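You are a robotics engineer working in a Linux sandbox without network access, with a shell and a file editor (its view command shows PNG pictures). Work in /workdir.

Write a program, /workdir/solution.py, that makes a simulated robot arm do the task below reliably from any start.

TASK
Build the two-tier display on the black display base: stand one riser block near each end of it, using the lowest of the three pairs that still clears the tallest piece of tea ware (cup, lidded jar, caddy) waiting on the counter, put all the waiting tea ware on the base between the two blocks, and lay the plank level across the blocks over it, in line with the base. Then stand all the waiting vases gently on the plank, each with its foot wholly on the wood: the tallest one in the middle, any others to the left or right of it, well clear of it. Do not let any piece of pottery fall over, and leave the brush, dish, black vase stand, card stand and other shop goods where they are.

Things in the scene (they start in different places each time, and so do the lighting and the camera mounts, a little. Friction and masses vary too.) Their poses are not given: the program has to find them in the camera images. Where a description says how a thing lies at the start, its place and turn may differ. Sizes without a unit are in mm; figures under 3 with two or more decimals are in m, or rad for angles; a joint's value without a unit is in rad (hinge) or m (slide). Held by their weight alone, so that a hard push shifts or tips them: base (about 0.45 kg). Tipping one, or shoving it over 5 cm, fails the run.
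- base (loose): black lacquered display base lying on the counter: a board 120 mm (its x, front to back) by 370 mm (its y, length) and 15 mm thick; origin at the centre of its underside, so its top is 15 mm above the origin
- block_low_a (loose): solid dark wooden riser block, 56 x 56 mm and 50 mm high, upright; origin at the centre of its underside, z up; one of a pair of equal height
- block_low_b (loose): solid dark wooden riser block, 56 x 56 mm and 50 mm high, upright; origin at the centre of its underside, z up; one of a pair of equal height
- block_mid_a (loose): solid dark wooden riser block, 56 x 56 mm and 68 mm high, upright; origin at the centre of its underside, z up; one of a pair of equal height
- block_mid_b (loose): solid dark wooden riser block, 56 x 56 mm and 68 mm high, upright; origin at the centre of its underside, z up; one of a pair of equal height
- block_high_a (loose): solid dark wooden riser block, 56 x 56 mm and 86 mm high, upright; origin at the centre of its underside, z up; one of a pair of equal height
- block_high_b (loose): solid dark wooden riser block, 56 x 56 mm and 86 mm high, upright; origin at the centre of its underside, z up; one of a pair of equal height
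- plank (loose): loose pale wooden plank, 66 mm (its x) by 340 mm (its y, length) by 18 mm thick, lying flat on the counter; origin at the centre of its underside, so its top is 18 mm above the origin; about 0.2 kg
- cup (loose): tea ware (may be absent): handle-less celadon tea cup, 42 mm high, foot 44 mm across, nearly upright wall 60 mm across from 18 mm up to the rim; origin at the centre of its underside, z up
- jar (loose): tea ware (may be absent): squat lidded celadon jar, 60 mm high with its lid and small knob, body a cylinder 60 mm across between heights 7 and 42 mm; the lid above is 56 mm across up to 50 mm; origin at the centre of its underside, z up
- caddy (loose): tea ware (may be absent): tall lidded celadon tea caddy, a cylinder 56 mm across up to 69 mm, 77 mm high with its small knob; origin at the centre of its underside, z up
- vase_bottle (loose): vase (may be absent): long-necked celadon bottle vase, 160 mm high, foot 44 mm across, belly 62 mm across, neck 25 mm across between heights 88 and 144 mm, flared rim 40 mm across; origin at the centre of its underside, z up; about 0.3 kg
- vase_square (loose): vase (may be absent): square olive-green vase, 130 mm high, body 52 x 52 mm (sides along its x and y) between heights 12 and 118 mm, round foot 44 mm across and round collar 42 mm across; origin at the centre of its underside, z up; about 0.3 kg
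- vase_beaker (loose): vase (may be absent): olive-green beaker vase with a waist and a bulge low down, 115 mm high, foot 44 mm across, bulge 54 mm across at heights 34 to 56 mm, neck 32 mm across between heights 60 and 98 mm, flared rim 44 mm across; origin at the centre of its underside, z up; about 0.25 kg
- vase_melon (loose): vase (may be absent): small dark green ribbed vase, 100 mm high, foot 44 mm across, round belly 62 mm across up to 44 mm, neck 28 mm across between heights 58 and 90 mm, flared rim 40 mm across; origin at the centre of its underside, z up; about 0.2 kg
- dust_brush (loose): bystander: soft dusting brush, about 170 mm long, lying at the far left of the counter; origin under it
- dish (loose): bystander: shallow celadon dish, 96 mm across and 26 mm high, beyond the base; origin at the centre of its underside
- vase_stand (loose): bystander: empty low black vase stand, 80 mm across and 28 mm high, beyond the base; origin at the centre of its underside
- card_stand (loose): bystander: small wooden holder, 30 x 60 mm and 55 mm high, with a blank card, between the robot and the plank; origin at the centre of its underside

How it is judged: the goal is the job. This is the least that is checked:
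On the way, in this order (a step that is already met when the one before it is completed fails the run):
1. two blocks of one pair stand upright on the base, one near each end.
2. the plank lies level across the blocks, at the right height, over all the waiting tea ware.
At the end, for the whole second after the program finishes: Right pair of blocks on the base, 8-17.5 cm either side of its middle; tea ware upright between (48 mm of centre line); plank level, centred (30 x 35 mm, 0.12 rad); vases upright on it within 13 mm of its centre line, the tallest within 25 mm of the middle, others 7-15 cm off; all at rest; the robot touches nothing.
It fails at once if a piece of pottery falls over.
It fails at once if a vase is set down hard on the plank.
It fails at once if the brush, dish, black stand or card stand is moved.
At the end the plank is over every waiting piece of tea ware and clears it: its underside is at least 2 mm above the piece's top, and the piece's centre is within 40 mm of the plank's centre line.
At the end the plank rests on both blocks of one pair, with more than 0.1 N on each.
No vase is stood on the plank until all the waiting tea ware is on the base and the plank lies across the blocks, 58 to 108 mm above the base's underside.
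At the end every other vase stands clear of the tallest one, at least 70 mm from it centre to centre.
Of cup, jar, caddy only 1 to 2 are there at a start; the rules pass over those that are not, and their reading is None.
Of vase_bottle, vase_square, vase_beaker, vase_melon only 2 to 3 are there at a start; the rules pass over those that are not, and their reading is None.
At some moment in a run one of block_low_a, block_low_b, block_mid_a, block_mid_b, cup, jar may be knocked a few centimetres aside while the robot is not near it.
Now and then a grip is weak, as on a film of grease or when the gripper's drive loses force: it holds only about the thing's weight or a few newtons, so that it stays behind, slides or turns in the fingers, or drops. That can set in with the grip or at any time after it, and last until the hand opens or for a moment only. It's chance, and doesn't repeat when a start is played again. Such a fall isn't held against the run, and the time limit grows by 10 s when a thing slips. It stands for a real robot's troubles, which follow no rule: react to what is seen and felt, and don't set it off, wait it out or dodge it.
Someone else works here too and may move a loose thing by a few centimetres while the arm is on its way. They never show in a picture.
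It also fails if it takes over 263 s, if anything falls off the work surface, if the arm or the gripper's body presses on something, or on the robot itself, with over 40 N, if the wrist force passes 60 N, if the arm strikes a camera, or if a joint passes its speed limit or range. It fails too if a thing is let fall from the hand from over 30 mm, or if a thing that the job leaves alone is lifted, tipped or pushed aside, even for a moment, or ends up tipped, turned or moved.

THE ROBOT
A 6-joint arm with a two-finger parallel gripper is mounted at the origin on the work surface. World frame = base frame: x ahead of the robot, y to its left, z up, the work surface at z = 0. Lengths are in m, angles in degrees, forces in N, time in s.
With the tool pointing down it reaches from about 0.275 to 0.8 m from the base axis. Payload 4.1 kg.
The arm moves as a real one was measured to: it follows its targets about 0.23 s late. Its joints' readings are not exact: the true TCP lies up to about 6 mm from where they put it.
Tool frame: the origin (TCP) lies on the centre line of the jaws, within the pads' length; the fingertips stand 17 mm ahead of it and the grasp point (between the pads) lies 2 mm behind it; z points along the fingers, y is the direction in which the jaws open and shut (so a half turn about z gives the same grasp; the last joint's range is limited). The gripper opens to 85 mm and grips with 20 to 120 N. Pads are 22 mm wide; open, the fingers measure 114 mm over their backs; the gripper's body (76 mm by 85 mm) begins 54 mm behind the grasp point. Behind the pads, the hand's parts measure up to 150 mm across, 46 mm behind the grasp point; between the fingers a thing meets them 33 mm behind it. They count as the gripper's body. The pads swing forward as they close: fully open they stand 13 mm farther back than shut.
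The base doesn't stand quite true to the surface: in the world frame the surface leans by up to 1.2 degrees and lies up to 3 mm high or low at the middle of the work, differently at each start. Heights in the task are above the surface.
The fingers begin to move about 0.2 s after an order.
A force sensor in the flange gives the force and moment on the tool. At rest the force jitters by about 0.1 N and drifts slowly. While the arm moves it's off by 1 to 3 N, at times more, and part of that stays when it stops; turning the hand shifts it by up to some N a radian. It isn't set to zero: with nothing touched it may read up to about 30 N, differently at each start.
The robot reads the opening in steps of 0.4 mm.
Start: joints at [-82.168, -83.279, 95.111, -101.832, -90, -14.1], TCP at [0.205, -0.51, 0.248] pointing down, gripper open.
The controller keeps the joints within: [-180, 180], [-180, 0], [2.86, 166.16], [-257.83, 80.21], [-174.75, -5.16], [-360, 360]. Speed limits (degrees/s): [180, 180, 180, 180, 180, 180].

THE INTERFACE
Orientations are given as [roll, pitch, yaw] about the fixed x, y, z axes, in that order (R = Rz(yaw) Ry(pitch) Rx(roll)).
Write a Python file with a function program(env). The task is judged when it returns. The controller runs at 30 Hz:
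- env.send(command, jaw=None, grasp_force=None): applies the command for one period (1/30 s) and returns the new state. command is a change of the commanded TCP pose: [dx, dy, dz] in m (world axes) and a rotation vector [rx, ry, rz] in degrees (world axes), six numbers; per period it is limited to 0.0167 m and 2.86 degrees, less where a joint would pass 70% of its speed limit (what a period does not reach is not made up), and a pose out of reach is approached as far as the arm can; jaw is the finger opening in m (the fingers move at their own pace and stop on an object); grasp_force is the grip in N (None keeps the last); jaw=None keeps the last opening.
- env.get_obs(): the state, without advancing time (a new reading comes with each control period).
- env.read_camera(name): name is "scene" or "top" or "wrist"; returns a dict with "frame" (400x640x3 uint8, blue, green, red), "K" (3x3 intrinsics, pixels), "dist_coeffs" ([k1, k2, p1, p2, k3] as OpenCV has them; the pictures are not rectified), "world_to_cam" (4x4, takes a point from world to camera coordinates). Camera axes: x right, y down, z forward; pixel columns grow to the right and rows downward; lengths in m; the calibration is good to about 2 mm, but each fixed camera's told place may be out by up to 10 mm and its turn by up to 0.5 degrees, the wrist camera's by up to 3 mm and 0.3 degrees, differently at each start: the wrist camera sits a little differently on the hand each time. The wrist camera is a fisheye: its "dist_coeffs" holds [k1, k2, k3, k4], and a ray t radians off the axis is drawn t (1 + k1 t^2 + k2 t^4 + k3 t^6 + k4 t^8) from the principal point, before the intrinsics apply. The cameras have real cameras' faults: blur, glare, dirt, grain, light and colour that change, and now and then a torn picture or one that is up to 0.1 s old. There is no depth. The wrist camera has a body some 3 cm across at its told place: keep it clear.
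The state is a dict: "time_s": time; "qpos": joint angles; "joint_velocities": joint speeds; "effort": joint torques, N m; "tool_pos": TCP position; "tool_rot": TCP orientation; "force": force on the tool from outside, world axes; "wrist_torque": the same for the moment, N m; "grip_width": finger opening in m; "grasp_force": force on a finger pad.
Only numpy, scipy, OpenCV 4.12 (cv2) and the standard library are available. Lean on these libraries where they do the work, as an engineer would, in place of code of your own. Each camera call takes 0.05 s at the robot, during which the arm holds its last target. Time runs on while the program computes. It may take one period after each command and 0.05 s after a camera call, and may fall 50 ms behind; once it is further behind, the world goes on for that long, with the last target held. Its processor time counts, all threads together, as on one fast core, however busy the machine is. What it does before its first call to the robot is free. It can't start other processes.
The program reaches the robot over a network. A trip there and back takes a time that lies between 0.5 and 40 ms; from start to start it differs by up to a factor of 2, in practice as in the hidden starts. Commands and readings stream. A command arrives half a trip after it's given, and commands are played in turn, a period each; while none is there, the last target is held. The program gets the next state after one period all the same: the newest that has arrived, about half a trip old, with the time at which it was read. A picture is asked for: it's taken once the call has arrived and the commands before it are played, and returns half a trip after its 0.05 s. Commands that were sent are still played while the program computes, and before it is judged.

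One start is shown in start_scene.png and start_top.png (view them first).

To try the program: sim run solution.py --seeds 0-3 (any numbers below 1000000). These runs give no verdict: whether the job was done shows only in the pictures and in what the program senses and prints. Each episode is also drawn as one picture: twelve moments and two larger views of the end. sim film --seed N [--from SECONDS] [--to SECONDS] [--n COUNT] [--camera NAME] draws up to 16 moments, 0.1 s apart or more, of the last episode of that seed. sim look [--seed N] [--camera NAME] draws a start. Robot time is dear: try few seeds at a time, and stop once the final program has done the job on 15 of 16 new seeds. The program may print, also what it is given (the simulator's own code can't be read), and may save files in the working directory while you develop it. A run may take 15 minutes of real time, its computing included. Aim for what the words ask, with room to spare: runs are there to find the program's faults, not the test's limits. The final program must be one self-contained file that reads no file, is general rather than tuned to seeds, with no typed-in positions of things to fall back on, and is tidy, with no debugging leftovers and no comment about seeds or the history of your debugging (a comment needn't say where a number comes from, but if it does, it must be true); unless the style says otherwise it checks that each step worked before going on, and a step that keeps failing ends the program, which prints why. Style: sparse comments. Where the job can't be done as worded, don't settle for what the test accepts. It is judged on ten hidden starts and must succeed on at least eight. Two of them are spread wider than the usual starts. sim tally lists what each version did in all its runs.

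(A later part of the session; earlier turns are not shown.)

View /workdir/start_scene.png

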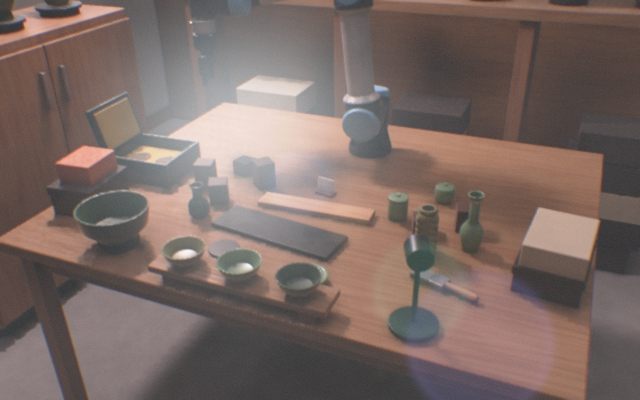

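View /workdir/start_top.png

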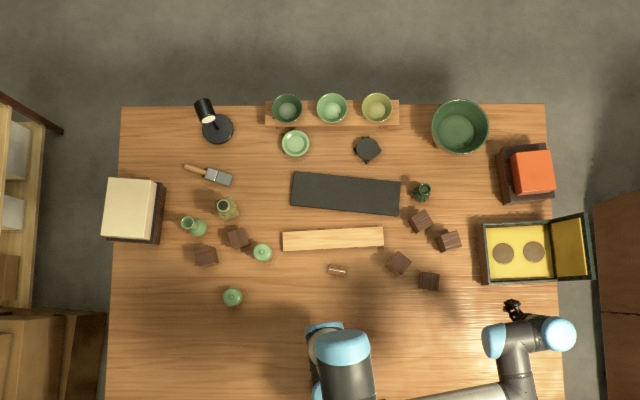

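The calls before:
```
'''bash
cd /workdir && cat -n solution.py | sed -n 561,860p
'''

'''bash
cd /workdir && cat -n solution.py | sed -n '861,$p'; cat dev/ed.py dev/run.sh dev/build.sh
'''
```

```text
   561	    level = overhead(views, .016)
   562	    things = [find_board(BASE, agreed(level @ BLACK, .5).clip(0, .7), views),
   563	              find_board(PLANK, agreed(level @ PALE, .5).clip(0, .4), views)]
   564	    calibrate(things, views, rig, (6, 4))
   565	    things = find_standing(views, things)
   566	    calibrate([t for t in things if t.kind is not DISH], views, rig, (4, 3, 2))
   567	    for thing in things:
   568	        thing.score = support(thing, best_views(thing.pos, views, 5), things)
   569	    return things
   570	
   571	
   572	def find_goods(views, things):
   573	    """Map of the distance to whatever else stands on the counter."""
   574	    points = np.dstack([GRID, np.full(GRID.shape[:2], .012)])
   575	    beside = np.min([t.distance(points) - .1 * t.kind.height for t in things], 0)
   576	    large = not_counter(overhead(views, .04)) & (beside > .012)
   577	    low = overhead(views, .015)
   578	    cool = cv2.morphologyEx(agreed(low[..., 2], .6), cv2.MORPH_BLACKHAT, disc(.025)) > .14
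   579	    pale = cv2.morphologyEx(agreed(low @ PALE, .4), cv2.MORPH_TOPHAT, disc(.015)) > .25
   580	    small = cv2.morphologyEx(((cool | pale) & (beside > .025)).astype(np.uint8), cv2.MORPH_OPEN, np.ones((2, 2)))
   581	    taken = cv2.morphologyEx(large, cv2.MORPH_OPEN, disc(.005)) | cv2.dilate(small, disc(.01))
   582	    taken = cv2.morphologyEx(taken, cv2.MORPH_CLOSE, disc(.02)) & (beside > .012)
   583	    return (ndimage.distance_transform_edt(taken == 0) - ndimage.distance_transform_edt(taken)).astype(np.float32) * CELL
   584	
   585	
   586	def seek(thing, centres, views, others, allowed):
   587	    """The best fit of the thing within 20 mm of one of the centres, at a place that is allowed."""
   588	    kind = thing.kind
   589	    yaws = thing.yaw + {90: np.arange(-45, 45, 9.), 180: np.arange(-15, 16, 3.), None: np.zeros(1)}[kind.period]
   590	    fits = sorted((search(kind, pos, yaws, views, .02, .005, others, allowed) for pos in centres), key=lambda t: -t.score)
   591	    fits = [refine(t, views, others, (8, 5, 3, 2)) for t in fits[:5] if t.score > 0]
   592	    return max((t for t in fits if allowed(t.pos, .004)), key=lambda t: t.score, default=None)
   593	
   594	
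   595	# ---------------------------------------------------------------- the arm
   596	
   597	RATE = 30
   598	OPEN = .085
   599	GRIP = 50
   600	LEAD = .11  # s of the arm's lag that are made up by commanding ahead
   601	DOWN = np.diag([1., -1., -1.])
   602	
   603	
   604	class Arm:
   605	    """Moves the tool, pointing down, in the counter's frame."""
   606	
   607	    def __init__(self, env, rig):
   608	        self.env, self.rig = env, rig
   609	        self.state = env.get_obs()
   610	        self.jaw, self.yaw = OPEN, 0.
   611	        self.sync()
   612	
   613	    def measured(self):
   614	        return np.array(self.state["tool_pos"]), Rotation.from_euler("xyz", self.state["tool_rot"], degrees=True)
   615	
   616	    @property
   617	    def actual(self):
   618	        return apply(np.linalg.inv(self.rig.counter), self.measured()[0])
   619	
   620	    @property
   621	    def force(self):
   622	        return np.array(self.state["force"])
   623	
   624	    @property
   625	    def width(self):
   626	        return self.state["grip_width"]
   627	
   628	    def weak(self):
   629	        return self.state["grasp_force"] < .8 * GRIP
   630	
   631	    def sync(self):
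   632	        """Takes the resting pose as the commanded one."""
   633	        self.sent = self.measured()
   634	        axis = self.rig.counter[:3, :3].T @ self.sent[1].as_matrix()[:, 0]
   635	        self.pos = self.actual
   636	        self.yaw += wrap(np.degrees(np.arctan2(axis[1], axis[0])) - self.yaw)
   637	
   638	    def command(self, pos, yaw):
   639	        """One period towards the pose; what exceeds the controller's step is left for the next."""
   640	        p, r = self.sent
   641	        step = apply(self.rig.counter, pos) - p
   642	        spin = (Rotation.from_matrix(self.rig.counter[:3, :3] @ turn(yaw) @ DOWN) * r.inv()).as_rotvec(degrees=True)
   643	        part = 1 / max(1, np.linalg.norm(step) / .016, np.linalg.norm(spin) / 2.8)
   644	        self.state = self.env.send(part * np.r_[step, spin], jaw=self.jaw, grasp_force=GRIP)
   645	        self.sent = p + part * step, Rotation.from_rotvec(part * spin, degrees=True) * r
   646	
   647	    def wait(self, seconds):
   648	        for _ in range(round(seconds * RATE)):
   649	            self.command(self.pos, self.yaw)
   650	
   651	    def move(self, pos, yaw=None, speed=.36, stop=None):
   652	        """A straight, smooth move; returns False if stop() broke it off."""
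   653	        start, yaw0 = self.pos, self.yaw
   654	        shift, spin = pos - start, 0 if yaw is None else yaw - yaw0
   655	        swing = np.degrees(np.arctan2(pos[1], pos[0]) - np.arctan2(start[1], start[0]))
   656	        length = np.linalg.norm(shift)
   657	        cruise = max(length / speed, abs(spin) / 72, abs(spin - swing) / 95, abs(swing) / 65, 1 / RATE)
   658	        ramp = np.clip(np.sqrt(max(length / .6, abs(spin) / 130)), .2, min(.55, .2 + speed))
   659	        rate = np.convolve(np.ones(int(np.ceil(max(cruise, ramp) * RATE))), np.hanning(round(ramp * RATE) + 2)[1:])
   660	        rate /= rate.sum()
   661	        for done, ahead in zip(np.cumsum(rate), rate * LEAD * RATE):
   662	            self.pos, self.yaw = start + done * shift, yaw0 + done * spin
   663	            self.command(self.pos + ahead * shift, self.yaw + ahead * spin)
   664	            if stop and stop():
   665	                self.pos, self.yaw = self.pos + ahead * shift, self.yaw + ahead * spin
   666	                return False
   667	        return True
   668	
   669	    def settle(self):
   670	        """Waits for the arm to rest, and makes up any part of the last moves that the controller cut off."""
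   671	        for _ in range(3):
   672	            for i in range(30):
   673	                self.command(self.pos, self.yaw)
   674	                if i >= 6 and np.abs(self.state["joint_velocities"]).max() < .5:
   675	                    break
   676	            p, r = self.measured()
   677	            if np.linalg.norm(p - self.sent[0]) < .0015 and (r * self.sent[1].inv()).magnitude() < .008:
   678	                return
   679	            goal = self.pos, self.yaw
   680	            self.sync()
   681	            self.move(*goal, speed=.15)
   682	        raise Failure("the arm does not reach its target")
   683	
   684	    def mean_force(self, periods):
   685	        readings = []
   686	        for _ in range(periods):
   687	            self.command(self.pos, self.yaw)
   688	            readings.append(self.force)
   689	        return np.mean(readings, 0)
   690	
   691	    def back_off(self, height):
   692	        self.pos = np.r_[self.pos[:2], self.actual[2] + height]
   693	        self.wait(.3)
   694	
   695	    def lower_to_touch(self, z, speed=.022):
   696	        """Creeps down until the load is taken, which should be at z; returns whether it was felt."""
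   697	        free, last = self.mean_force(4)[2], 0
   698	        while self.actual[2] > z - .012 and self.pos[2] > z - .025:
   699	            self.pos = self.pos - [0, 0, np.clip(3 * (self.pos[2] - z - .002), .0055, speed) / RATE]
   700	            self.command(self.pos, self.yaw)
   701	            push = self.force[2] - free
   702	            if push > 3.5 or min(push, last) > 2:
   703	                self.back_off(0)
   704	                return True
   705	            free, last = free + .03 * np.clip(push, -1, 1), push
   706	        return False
   707	
   708	    def slide_jaw(self, width, speed):
   709	        for self.jaw in np.linspace(self.jaw, width, int(abs(width - self.jaw) / speed * RATE) + 2)[1:]:
   710	            self.command(self.pos, self.yaw)
   711	
   712	    def wait_for_jaw(self):
   713	        widths = []
   714	        while len(widths) < 9 or (np.ptp(widths[-4:]) > .0005 and len(widths) < 45):
   715	            self.command(self.pos, self.yaw)
   716	            widths.append(self.width)
   717	
   718	
   719	def fingertip(width):
   720	    """How far the fingertips reach ahead of the TCP at an opening, with a little to spare."""
   721	    return np.interp(width, [0, .04, .056, .066, .085], [.020, .0185, .0158, .0134, .007])
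   722	
   723	
   724	def hand_points(width, closed):
   725	    """Points on the underside of the hand, as (ahead, across the jaws, up) from the TCP."""
   726	    half = width / 2
   727	    parts = [(.012, y, -fingertip(closed)) for y in (half, half + .007, half + .0145)]
   728	    parts += [(.014, half + .0145 + .018 * s, .022 + .022 * s) for s in (.33, .66, 1)]
   729	    parts += [(.019, y, .047) for y in (.03, .045, .06)] + [(.014, .07, .07)]
   730	    parts += [(.038, y, .055) for y in (0, .022, .043)]
   731	    points = [(x * reach, side * y, z) for reach, y, z in parts for x in (-1, 0, 1) for side in (-1, 1)]
   732	    points += [(x, y, .103) for x in (.045, .066, .087) for y in (-.005, .025, .045)]
   733	    points += [(.06 * np.cos(a), .06 * np.sin(a), .17) for a in np.arange(12) * np.pi / 6]
   734	    return np.array(points)
   735	
   736	
   737	def body_points(kind):
   738	    """Points round the foot of a thing, from its origin."""
   739	    if kind.box is None:
   740	        angle = np.arange(12) * np.pi / 6
   741	        return kind.radius * np.c_[np.cos(angle), np.sin(angle), np.zeros(12)]
   742	    x, y = (np.linspace(-half, half, int(half / .015) + 2) for half in kind.box[1, :2])
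   743	    return np.stack(np.meshgrid(x, y, [0.]), -1).reshape(-1, 3)
   744	
   745	
   746	# ---------------------------------------------------------------- the job
   747	
   748	SURVEY_HEIGHT = .29
   749	SURVEY = ((.31, -.30, -90), (.54, -.27, -80), (.48, -.44, -20), (.32, -.42, 0), (.33, -.19, 0), (.52, -.12, 0),
   750	          (.52, .12, 0), (.33, .17, 0), (.32, .40, 0), (.49, .41, 20), (.60, .26, 80), (.38, .28, 105))
   751	BLOCK_OFFSET, TEA_OFFSET, VASE_OFFSET = .130, .044, .105
   752	# How far across and along its board a thing may stand from its place: while in reach, and once built over.
   753	SLACK = {"block": ((.012, .016), (.022, .030)), "tea": ((.014, .016), (.030, .030)),
   754	         "plank": ((.012, .016), (.022, .026)), "vase": ((.007, .014), (.007, .014))}
   755	GOODS_HEIGHT = .12
   756	STRAY_HEIGHT = .07  # of a thing that may have been knocked anywhere unseen
   757	TRIES = 5
   758	SMALL = ("block", "tea", "vase")
   759	
   760	
   761	@dataclass
   762	class Grasp:
   763	    pos: np.ndarray
   764	    yaw: float
   765	    width: float
   766	    room: float = 0.
   767	
   768	
   769	class Display:
   770	    def __init__(self, env):
   771	        self.env, self.rig = env, Rig()
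   772	        self.arm = Arm(env, self.rig)
   773	        self.things, self.risers, self.slots = [], [], {}
   774	        self.base = self.plank = self.goods = self.grasp = None
   775	
   776	    def say(self, text):
   777	        print(f"{self.arm.state['time_s']:6.1f} s  {text}")
   778	
   779	    def others(self, thing):
   780	        return [t for t in self.things if t is not thing]
   781	
   782	    def role(self, role):
   783	        return sorted((t for t in self.things if t.kind.role == role), key=lambda t: -t.kind.height)
   784	
   785	    # ------------------------------------------------------------ what belongs where
   786	
   787	    def assign_slots(self):
   788	        """Each thing's offset along its board, in building order."""
   789	        def leftwards(things):
   790	            return sorted(things, key=lambda t: self.base.local(t.pos)[1])
   791	
   792	        tea, (tallest, *rest) = leftwards(self.role("tea")), self.role("vase")
   793	        self.slots = dict(zip(leftwards(self.risers), (-BLOCK_OFFSET, BLOCK_OFFSET)))
   794	        self.slots.update(zip(tea, (-TEA_OFFSET, TEA_OFFSET) if len(tea) == 2 else (0,)))
   795	        self.slots.update({self.plank: 0, tallest: 0})
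   796	        sides = (-1, 1) if len(rest) == 2 else (np.copysign(1, self.base.local(rest[0].pos)[1]),)
   797	        self.slots.update(zip(leftwards(rest), VASE_OFFSET * np.array(sides)))
   798	
   799	    def goal(self, thing):
   800	        """The board the thing belongs on, and its place there."""
   801	        board = self.plank if thing.kind.role == "vase" else self.base
   802	        height = board.kind.height + (self.risers[0].kind.height if thing is self.plank else 0)
   803	        return board, board.world([0, self.slots[thing], height])
   804	
   805	    def load_on(self, thing):
   806	        """What has been built over the thing, the topmost first."""
   807	        if thing not in self.slots or thing.kind.role == "vase" or self.plank.pos[2] < .04:
   808	            return []
   809	        vases = [t for t in self.role("vase")[::-1] if t.pos[2] > .04]
   810	        return vases if thing is self.plank else vases + [self.plank]
   811	
   812	    def in_place(self, thing):
   813	        board, spot = self.goal(thing)
   814	        off = np.abs((thing.pos - spot) @ turn(board.yaw))
   815	        loaded = bool(self.load_on(thing))
   816	        askew = thing is self.plank and abs(wrap(thing.yaw - board.yaw, 180)) > (5 if loaded else 3)
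   817	        return np.all(off < (*SLACK[thing.kind.role][loaded], .007)) and not askew
   818	
   819	    def level_under(self, thing, places, margin=0.):
   820	        """The height of what the thing would stand on at each place, taking the boards that much larger."""
   821	        def on(board):
   822	            return np.all(np.abs(board.local(places)[..., :2]) < board.kind.box[1, :2] + margin, -1)
   823	
   824	        if thing is self.plank:
   825	            return on(self.base) * self.goal(thing)[1][2]
   826	        carries = thing.kind.role == "vase" or self.plank.pos[2] < .04
   827	        return np.maximum(on(self.base) * self.base.top, on(self.plank) * carries * self.plank.top)
   828	
   829	    def can_stand(self, thing, places, slack=0.):
   830	        if thing.kind.role not in SMALL:
   831	            middle = body_points(thing.kind) * [.5, .8, 1] @ turn(thing.yaw).T + [0, 0, .008]
   832	            return self.clearance(places[..., None, :] + middle, [thing])[0] > 0
   833	        borne = np.any([np.abs(self.level_under(thing, places, margin) - places[..., 2]) < .002
   834	                        for margin in (-slack, .015 + slack)], 0)
   835	        return borne & vacant(places, self.others(thing), .015 - slack) & (on_grid(self.goods, places) > -.02)
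   836	
   837	    # ------------------------------------------------------------ looking
   838	
   839	    def picture(self, hand=OPEN_HAND):
   840	        self.arm.settle()
   841	        return View(self.env.read_camera("wrist"), self.rig, hand)
   842	
   843	    def survey(self):
   844	        for attempt in range(3):
   845	            views = []
   846	            for x, y, yaw in SURVEY[::-1 if attempt % 2 else 1]:
   847	                self.arm.move(np.array([x, y, SURVEY_HEIGHT - .025 * attempt]), yaw)
   848	                views.append(self.picture())
   849	            self.things = find_things(views, self.rig)
   850	            self.arm.sync()
   851	            self.base, self.plank = self.things[:2]
   852	            self.say("found " + ", ".join(t.kind.name for t in self.things))
   853	            tea = self.role("tea")
   854	            if min(self.base.score, self.plank.score) > .27 and 1 <= len(tea) <= 2 and 2 <= len(self.role("vase")) <= 3:
   855	                riser = next(k for k in BLOCKS if k.height > tea[0].kind.height + .002)
   856	                self.risers = [t for t in self.things if t.kind is riser]
   857	                clear = len(self.role("block")) == 6 and all(t.score > (.24 if t.kind in BLOCKS else .33) for t in self.things)
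   858	                if len(self.risers) == 2 and (clear or attempt > 0):
   859	                    self.goods = find_goods(views, self.things)
   860	                    return
```

```text
   861	        raise Failure("could not make out all the parts of the display")
   862	
   863	    def track(self, thing, views, sure=.6, also=()):
   864	        """Brings the thing's pose up to date if it shows with about that share of its usual score; returns whether so."""
   865	        others, usual = self.others(thing), max(thing.score, .25)
   866	        fit = refine(replace(thing), views, others)
   867	        if np.linalg.norm(fit.pos - thing.pos) > .002:
   868	            fit = max(fit, refine(replace(fit), views, others, (9, 6, 4, 3, 2)), key=lambda t: t.score)
   869	        if fit.score < .7 * usual or np.linalg.norm(fit.pos - thing.pos) > .007:
   870	            board = thing.kind.role not in SMALL
   871	            ticks = np.arange(-1, 2) * .04 if board else np.arange(-2, 3) * .04
   872	            levels = [thing.pos[2]] if board else {0., self.base.top, self.plank.top}
   873	            places = [thing.pos[:2] + (dx, dy) for dx in ticks for dy in ticks] + [pos[:2] for pos in also]
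   874	            moved = seek(thing, [np.r_[xy, z] for xy in places for z in levels], views, others,
   875	                         partial(self.can_stand, thing))
   876	            if moved and moved.score > max(fit.score, sure * usual):
   877	                if np.linalg.norm(moved.pos - fit.pos) < .01 or moved.score > (1 + sure / 2) * fit.score + .03:
   878	                    fit = moved
   879	        shift = np.linalg.norm(fit.pos - thing.pos)
   880	        if fit.score < .8 * sure * usual:
   881	            return False
   882	        if shift > .012:
   883	            self.say(f"the {thing.kind.name} is {shift / MM:.0f} mm from where it was expected")
   884	        thing.pos, thing.yaw = fit.pos, fit.yaw
   885	        return True
   886	
   887	    def look(self, focus, held=None):
   888	        """Takes a picture and follows the things that show well in it; returns whether focus was seen."""
   889	        view = self.picture(FULL_HAND if held else OPEN_HAND)
   890	        trace = view.trace(focus, self.things)
   891	        hidden = held and (not trace or trace.share < .2)
   892	        seen = not hidden and self.track(focus, [view], .8 if held else .6)
   893	        for thing in self.others(focus):
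   894	            near = thing.distance(focus.pos + [0, 0, .01]) < .19
   895	            if near and thing is not held and thing.kind.role in SMALL and not self.load_on(thing):
   896	                trace = view.trace(thing, self.things)
   897	                if trace and trace.share > .75:
   898	                    self.track(thing, [view], sure=.8)
   899	        return seen
   900	
   901	    def hunt(self, thing):
   902	        """Looks from several sides for a thing that is not where it was."""
   903	        self.say(f"searching for the {thing.kind.name}")
   904	        views = []
   905	        for dx, dy in ((-.13, -.10), (-.02, -.02), (-.13, .07)):
   906	            xy = thing.pos[:2] + [dx, dy]
   907	            xy *= np.clip(np.hypot(*xy), .33, .72) / np.hypot(*xy)
   908	            self.travel(np.r_[xy, SURVEY_HEIGHT], 0.)
   909	            views.append(self.picture())
   910	        also = sightings(overhead(views, .03), thing.kind.tint, self.others(thing)) if thing.kind.role in SMALL else []
   911	        if not (self.track(thing, views, .75, also[:6]) or self.track(thing, views, .5)):
   912	            raise Failure(f"the {thing.kind.name} cannot be found standing upright")
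   913	
   914	    def front_views(self, distance):
   915	        side, views = np.copysign(1, self.arm.yaw), []
   916	        for along in sorted((-.16 * side, -.03 * side), key=lambda y: abs(y - self.base.local(self.arm.pos)[1])):
   917	            self.travel(self.base.world([-distance, along, .2]), self.base.yaw + 90 * side)
   918	            self.arm.move(np.r_[self.arm.pos[:2], .2])
   919	            views.append(self.picture())
   920	        return views
   921	
   922	    def inspect(self):
   923	        """Looks over the lower tier from the front, from where it shows even under the plank."""
   924	        covered = self.plank.pos[2] > .04
   925	        views = self.front_views(.28 if covered else .15)
   926	        self.track(self.base, views, .8)
   927	        for thing in self.risers + self.role("tea"):
   928	            before = thing.pos, thing.yaw
   929	            if not self.track(thing, views, .8 if covered else .6) and not covered:
   930	                self.hunt(thing)
   931	            if covered and not self.in_place(thing):
   932	                # Taking the display down again calls for a second opinion.
   933	                thing.pos, thing.yaw = before
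   934	                self.track(thing, views + self.front_views(.21), .7)
   935	
   936	    # ------------------------------------------------------------ planning
   937	
   938	    def clearance(self, points, skip):
   939	        """Least distance of each set of points from the known things, and from the shop goods."""
   940	        xy = points.reshape(-1, 3)[:, :2]
   941	        lo, hi = xy.min(0) - .05, xy.max(0) + .05
   942	        near = [t for t in self.things if t not in skip
   943	                and np.all(t.pos[:2] + t.kind.radius > lo) and np.all(t.pos[:2] - t.kind.radius < hi)]
   944	        known = np.min([t.distance(points).min(-1) for t in near] + [np.ones(points.shape[:-2])], 0)
   945	        side, above = on_grid(self.goods, points), points[..., 2] - GOODS_HEIGHT
   946	        return known, np.where(above > 0, np.hypot(np.maximum(side, 0), above), side).min(-1)
   947	
   948	    def hover_height(self, thing, xy, yaw):
   949	        """The lowest height over the thing at which the hand can open fully."""
   950	        heights = thing.top + (.11 if thing is self.plank else .045) + np.arange(0, .2, .01)
   951	        points = hand_points(OPEN, OPEN) @ turn(yaw).T + [*xy, 0]
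   952	        known, goods = self.clearance(points + heights[:, None, None] * [0, 0, 1], [thing])
   953	        return heights[np.argmax((known > .015) & (goods > 0))]
   954	
   955	    def safe_height(self, route, held):
   956	        """The lowest height at which the hand and its load clear everything along the (xy, yaw) route."""
   957	        arm, points, swept = self.arm, hand_points(OPEN, 0), []
   958	        if held:
   959	            body = body_points(held.kind) @ turn(held.yaw - arm.yaw).T
   960	            points = np.vstack([points, body + turn(-arm.yaw) @ (held.pos - arm.pos)])
   961	        for (xy0, yaw0), (xy1, yaw1) in zip([(arm.pos[:2], arm.yaw)] + route, route):
   962	            steps = int(max(np.linalg.norm(xy1 - xy0) / .025, abs(yaw1 - yaw0) / (6 if held else 12))) + 2
   963	            swept += [points @ turn(yaw).T + [*xy, 0]
   964	                      for xy, yaw in zip(np.linspace(xy0, xy1, steps), np.linspace(yaw0, yaw1, steps))]
   965	        swept = np.vstack(swept)
   966	        heights = np.arange(STRAY_HEIGHT + .015 - points[:, 2].min() if held else .2, .5, .01)
   967	        return heights[bisect_left(heights[:-1], True,
   968	                                   key=lambda z: min(self.clearance(swept + [0, 0, z], [held])) > .032)]
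   969	
   970	    def travel(self, goal, yaw, held=None, stop=None):
   971	        """Up and across to above the goal; a vase goes round the front of the display if that keeps it lower."""
   972	        arm, route = self.arm, [(goal[:2], yaw)]
   973	        z = max(self.safe_height(route, held), min(arm.pos[2], goal[2]))
   974	        if held and held.kind.role == "vase" and z > goal[2] + .03:
   975	            detour = [((goal + turn(self.base.yaw) @ [-.17, 0, 0])[:2], yaw)] + route
   976	            lower = max(self.safe_height(detour, held), min(arm.pos[2], goal[2]))
   977	            if lower < z - .025 and np.hypot(*detour[0][0]) > .33:
   978	                route, z = detour, lower
   979	        legs = [(np.r_[arm.pos[:2], z], arm.yaw)] if z > arm.pos[2] + .001 else []
   980	        legs += [(np.r_[xy, max(z, goal[2])], a) for xy, a in route]
   981	        return all(self.shift(pos, a, held, .28 if held else .36, stop) for pos, a in legs)
   982	
   983	    def plan_grasp(self, thing, keep=None):
   984	        """The grasp with the most room round the hand, preferring little turning and the yaw kept so far."""
   985	        kind, options, cost = thing.kind, [], []
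   986	        if kind.period:
   987	            yaws = wrap(thing.yaw + (90 if kind is PLANK else 0) + np.arange(0, 360, kind.period))
   988	        else:
   989	            yaws = wrap((self.arm.yaw if keep is None else keep) + np.arange(0, 360, 10))
   990	        # Spare opening, and the hand's offset from the middle, along the pads and upwards.
   991	        styles = [(.014, 0, 0)] if kind is PLANK else [(.022, 0, 0), (.012, 0, 0), (.012, 0, .007)]
   992	        if kind in BLOCKS:
   993	            styles += [(.012, along, lift) for along in (-.012, .012) for lift in (0, .007)]
   994	        for yaw in yaws:
   995	            if keep is not None and abs(wrap(yaw - keep)) < 30:
   996	                yaw = keep + wrap(yaw - keep)
   997	            turning = abs(yaw - self.arm.yaw) + abs(abs(yaw) - 90) + (0 if keep is None else 2 * abs(yaw - keep))
   998	            for spare, along, lift in styles:
   999	                width = min(kind.grip + spare + (.008 if kind.role == "vase" else 0), OPEN)
  1000	                options.append(Grasp(thing.pos + turn(yaw) @ [along, 0, kind.grasp_height + lift], yaw, width))
  1001	                cost.append((.022 - spare) / 5 + lift / 2 + abs(along) / 2 + 1.5e-5 * turning)
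  1002	        points = np.array([hand_points(g.width, kind.grip) @ turn(g.yaw).T + g.pos for g in options])
  1003	        known, goods = self.clearance(points, [thing])
  1004	        fingers = self.clearance(points[:, :18], [thing])[1]
  1005	        merit = (np.minimum(known, .016) + 2 * np.minimum(known, .005) + .7 * np.clip(fingers, -.01, .014)
  1006	                 + .25 * np.clip(goods, -.02, .014) - cost)
  1007	        best = merit.argmax()
  1008	        return replace(options[best], room=known[best])
  1009	
  1010	    def obstacle(self, thing, grasp):
  1011	        points = hand_points(grasp.width, thing.kind.grip) @ turn(grasp.yaw).T + grasp.pos
  1012	        return min(self.others(thing), key=lambda t: t.distance(points).min())
  1013	
  1014	    def free_spot(self, thing, away_from=None):
  1015	        """The nearest place on the counter with room for the held thing and the hand."""
  1016	        arm = self.arm
  1017	        spots = np.vstack([thing.pos[:2], GRID[::3, ::3].reshape(-1, 2)])
  1018	        radius = np.hypot(*spots.T)
  1019	        spots = spots[(radius > .34) & (radius < .72) & (spots[:, 0] > .24) & (np.abs(spots[:, 1]) < .5)]
  1020	        if away_from:
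  1021	            spots = spots[np.hypot(*(spots - away_from.pos[:2]).T) > .15]
  1022	        spots = np.c_[spots[np.argsort(np.hypot(*(spots - thing.pos[:2]).T))], np.zeros(len(spots))]
  1023	        hand = hand_points(OPEN, 0) @ turn(arm.yaw).T + arm.pos - thing.pos
  1024	        body = body_points(thing.kind) @ turn(thing.yaw).T + [0, 0, .012]
  1025	        points = np.vstack([hand, body, .5 * body])
  1026	        for batch in np.array_split(spots, len(spots) // 40):
  1027	            free = np.minimum(*self.clearance(batch[:, None] + points, [thing])) > .016
  1028	            if free.any():
  1029	                return batch[free.argmax()]
  1030	        raise Failure(f"there is no free place for the {thing.kind.name}")
  1031	
  1032	    def over_goal(self, thing, gap):
  1033	        """The hand's pose for the held thing over its place, with the jaws across the board to centre it."""
  1034	        arm, (board, spot) = self.arm, self.goal(thing)
  1035	        yaws = board.yaw + np.array([-90., 90.])
  1036	        yaw = yaws[np.argmin(np.abs(yaws - arm.yaw) - 20 * np.sign(self.slots[thing]) * np.array([-1, 1]))]
  1037	        return spot + turn(yaw - arm.yaw) @ (arm.pos - thing.pos) + [0, 0, gap], yaw
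  1038	
  1039	    # ------------------------------------------------------------ handling
  1040	
  1041	    def shift(self, pos, yaw, held, speed, stop=None):
  1042	        """Moves the hand, and with it the pose of what it holds."""
  1043	        start, yaw0 = self.arm.pos, self.arm.yaw
  1044	        done = self.arm.move(pos, yaw, speed, stop)
  1045	        if held:
  1046	            held.pos = self.arm.pos + turn(self.arm.yaw - yaw0) @ (held.pos - start)
  1047	            held.yaw += self.arm.yaw - yaw0
  1048	        return done
  1049	
  1050	    def approach(self, thing):
  1051	        """Brings the hand just above the thing, following it if it has moved; returns the grasp."""
  1052	        arm, grasp = self.arm, self.plan_grasp(thing)
  1053	
  1054	        def aligned():
  1055	            return np.linalg.norm(grasp.pos[:2] - arm.pos[:2]) < .012 and abs(grasp.yaw - arm.yaw) < 8
  1056	
  1057	        for _ in range(8):
  1058	            above = np.r_[grasp.pos[:2], self.hover_height(thing, grasp.pos[:2], grasp.yaw)]
  1059	            if not aligned():
  1060	                self.travel(above, grasp.yaw)
  1061	            elif arm.pos[2] > above[2] + .015:
  1062	                arm.move(above, grasp.yaw, .25)
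  1063	            seen = self.look(thing)
  1064	            if not seen:
  1065	                self.hunt(thing)
  1066	            grasp = self.plan_grasp(thing, grasp.yaw)
  1067	            if seen and aligned() and arm.pos[2] < above[2] + .016:
  1068	                return grasp
  1069	        raise Failure(f"the {thing.kind.name} cannot be pinned down")
  1070	
  1071	    def pick(self, thing, grasp):
  1072	        """Returns whether the fingers have closed on the thing."""
  1073	        arm, kind = self.arm, thing.kind
  1074	        self.grasp, arm.jaw = grasp, grasp.width
  1075	        arm.move(np.r_[grasp.pos[:2], arm.pos[2]], grasp.yaw, .1)
  1076	        arm.move(np.r_[grasp.pos[:2], thing.top + fingertip(grasp.width) + .008], speed=.15)
  1077	        free = arm.mean_force(5)
  1078	        if not arm.move(grasp.pos, speed=.03, stop=lambda: np.linalg.norm(arm.force - free) > 6):
  1079	            arm.back_off(.004)
  1080	            self.say(f"the hand met something on the way down to the {kind.name}")
  1081	            self.withdraw(thing)
  1082	            return False
  1083	        # The plank is too thin to trust the camera's height: the fingertips feel for the counter.
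  1084	        if kind is PLANK and thing.pos[2] < .008 and arm.lower_to_touch(fingertip(grasp.width)):
  1085	            arm.move(arm.pos + [0, 0, fingertip(kind.grip) - fingertip(grasp.width) + .003], speed=.05)
  1086	        arm.wait(.1)
  1087	        arm.slide_jaw(kind.grip - .004, .05)
  1088	        arm.jaw = 0
  1089	        arm.wait_for_jaw()
  1090	        if abs(arm.width - kind.grip) > .006:
  1091	            self.say(f"the fingers closed to {arm.width / MM:.0f} mm, not on the {kind.name}")
  1092	            self.release(thing)
  1093	            return False
  1094	        across = turn(arm.yaw)[:, 1]
  1095	        thing.pos = thing.pos + across * (across @ (arm.pos - thing.pos))
  1096	        return True
  1097	
  1098	    def withdraw(self, thing):
  1099	        arm = self.arm
  1100	        arm.move(np.r_[arm.pos[:2], max(self.hover_height(thing, arm.pos[:2], arm.yaw), arm.pos[2])], speed=.2)
  1101	        arm.jaw = OPEN
  1102	
  1103	    def release(self, thing):
  1104	        arm = self.arm
  1105	        arm.jaw = arm.width
  1106	        arm.slide_jaw(max(self.grasp.width, arm.width), .07)
  1107	        arm.wait(.3)
  1108	        self.withdraw(thing)
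  1109	
  1110	    def dropped(self, thing):
  1111	        return self.arm.width < thing.kind.grip - .022
  1112	
  1113	    def set_down(self, thing, spot):
  1114	        """Lowers the held thing onto the spot, allowing for its having slid in the fingers, and lets go."""
  1115	        arm = self.arm
  1116	        rest = arm.pos + spot - thing.pos
  1117	        gap = .03 if arm.width > thing.kind.grip - .004 else .045
  1118	        if arm.pos[2] > rest[2] + gap and not self.dropped(thing):
  1119	            self.shift(rest + [0, 0, gap], arm.yaw, thing, .15, lambda: self.dropped(thing))
  1120	        if self.dropped(thing):
  1121	            self.say(f"the {thing.kind.name} is out of the fingers")
  1122	            spot = np.r_[thing.pos[:2], self.level_under(thing, thing.pos)]
  1123	            arm.wait(.5)
  1124	        elif not arm.lower_to_touch(rest[2], .016 if thing.kind.role == "vase" else .022):
  1125	            self.say(f"the {thing.kind.name} was not felt to touch down")
  1126	        thing.pos = spot
  1127	        self.release(thing)
  1128	
  1129	    def put_aside(self, thing, spot):
  1130	        arm = self.arm
  1131	        if np.linalg.norm(spot[:2] - thing.pos[:2]) > .002:
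  1132	            self.travel(arm.pos + spot - thing.pos + [0, 0, .03], arm.yaw, thing, lambda: self.dropped(thing))
  1133	        self.set_down(thing, spot)
  1134	
  1135	    def rescue(self, thing, start):
  1136	        """The grip has weakened: puts the thing down at the nearest safe place."""
  1137	        self.say(f"the grip on the {thing.kind.name} is weak")
  1138	        if np.linalg.norm(thing.pos[:2] - start[:2]) < .006 or self.dropped(thing):
  1139	            return self.set_down(thing, start)
  1140	        spot, goal = self.free_spot(thing), self.goal(thing)[1]
  1141	        if np.linalg.norm(goal - thing.pos) > np.linalg.norm(spot - thing.pos):
  1142	            return self.put_aside(thing, spot)
  1143	        self.travel(*self.over_goal(thing, .045), thing, lambda: self.dropped(thing))
  1144	        self.set_down(thing, goal)
  1145	
  1146	    def carry(self, thing):
  1147	        """Takes the held thing to its place and sets it down there, or nearer if the grip weakens."""
  1148	        arm, start = self.arm, thing.pos.copy()
  1149	        if not (self.shift(arm.pos + [0, 0, .02], arm.yaw, thing, .06, arm.weak)
  1150	                and self.travel(*self.over_goal(thing, .05), thing, arm.weak)):
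  1151	            return self.rescue(thing, start)
  1152	        self.look(self.goal(thing)[0], thing)
  1153	        pos, yaw = self.over_goal(thing, 0)
  1154	        self.shift(np.r_[pos[:2], arm.pos[2]], yaw, thing, .15)
  1155	        self.set_down(thing, self.goal(thing)[1])
  1156	
  1157	    def check(self, thing):
  1158	        """Looks at a thing that has just been let go."""
  1159	        arm = self.arm
  1160	        arm.move(np.r_[arm.pos[:2], max(arm.pos[2], thing.top + (.16 if thing is self.plank else .09))])
  1161	        if not self.look(thing):
  1162	            self.hunt(thing)
  1163	
  1164	    def clear_away(self, thing, away_from):
  1165	        """Stands a thing that is in the way on a free part of the counter."""
  1166	        self.say(f"moving the {thing.kind.name} out of the way of the {away_from.kind.name}")
  1167	        if thing.kind in (BASE, DISH) or (grasp := self.approach(thing)).room < 0:
  1168	            raise Failure(f"there is no room for the hand round the {away_from.kind.name}")
  1169	        if self.pick(thing, grasp):
  1170	            self.put_aside(thing, self.free_spot(thing, away_from))
  1171	            self.check(thing)
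  1172	
  1173	    def fetch(self, thing):
  1174	        self.say(f"fetching the {thing.kind.name}")
  1175	        grasp = self.approach(thing)
  1176	        if self.in_place(thing) or self.next_thing() is not thing:
  1177	            return
  1178	        if grasp.room < .001:
  1179	            self.clear_away(self.obstacle(thing, grasp), thing)
  1180	        elif self.pick(thing, grasp):
  1181	            self.carry(thing)
  1182	            self.check(thing)
  1183	
  1184	    def next_thing(self):
  1185	        return next((t for t in self.slots if not self.in_place(t)), None)
  1186	
  1187	    def build(self):
  1188	        """Puts the first thing that is out of place into place, until none is; each finished tier is inspected."""
  1189	        self.survey()
  1190	        self.assign_slots()
  1191	        tries, inspected = Counter(), 0
  1192	        while True:
  1193	            thing = self.next_thing()
  1194	            tier = {"block": 0, "tea": 0, "plank": 1, "vase": 2}[thing.kind.role] if thing else 3
  1195	            if tier > inspected:
  1196	                self.inspect()
  1197	            elif not thing:
  1198	                return self.say("the display is complete")
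  1199	            else:
  1200	                load = self.load_on(thing)
  1201	                moving = load[0] if load else thing
  1202	                tries[moving] += 1
  1203	                if tries[moving] > TRIES:
  1204	                    raise Failure(f"the {moving.kind.name} is still not where it should be after {TRIES} tries")
  1205	                if load:
  1206	                    self.clear_away(moving, thing)
  1207	                else:
  1208	                    self.fetch(thing)
  1209	            inspected = tier
  1210	
  1211	
  1212	def program(env):
  1213	    try:
  1214	        Display(env).build()
  1215	    except Failure as reason:
  1216	        print(f"stopped: {reason}")
def edit(path,*pairs):
    s=open(path).read()
    for a,b in pairs:
        assert s.count(a)==1,(s.count(a),a)
        s=s.replace(a,b)
    open(path,'w').write(s)
def between(path,a,b,new):
    s=open(path).read();i=s.index(a);j=s.index(b,i)
    open(path,'w').write(s[:i]+new+s[j:])
V='/workdir/dev/p1_vision.py';R='/workdir/dev/p2_robot.py'
cd /workdir; L=dev/log_$2.txt
sim run dev/rec.py --seeds $1 > $L
awk '/^seed [0-9]+: /{s=$2;sub(":","",s)} /^    saved/{print $2,s}' $L | while read k s; do mv dev/data/r$k.pkl dev/data/$2$s.pkl; done
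grep -vE "^ {7,}[a-z\[]|printed|saved|drawn" $L | sed 's/(forces smoothed.*limit)//' | cut -c1-220; grep -E "UNSEEN|resync" $L
cd /workdir
cat dev/p1_vision.py dev/p2_robot.py > dev/full.py
cat dev/full.py dev/p3_rec.py > dev/rec.py
grep -v '#DBG$' dev/full.py > solution.py
```

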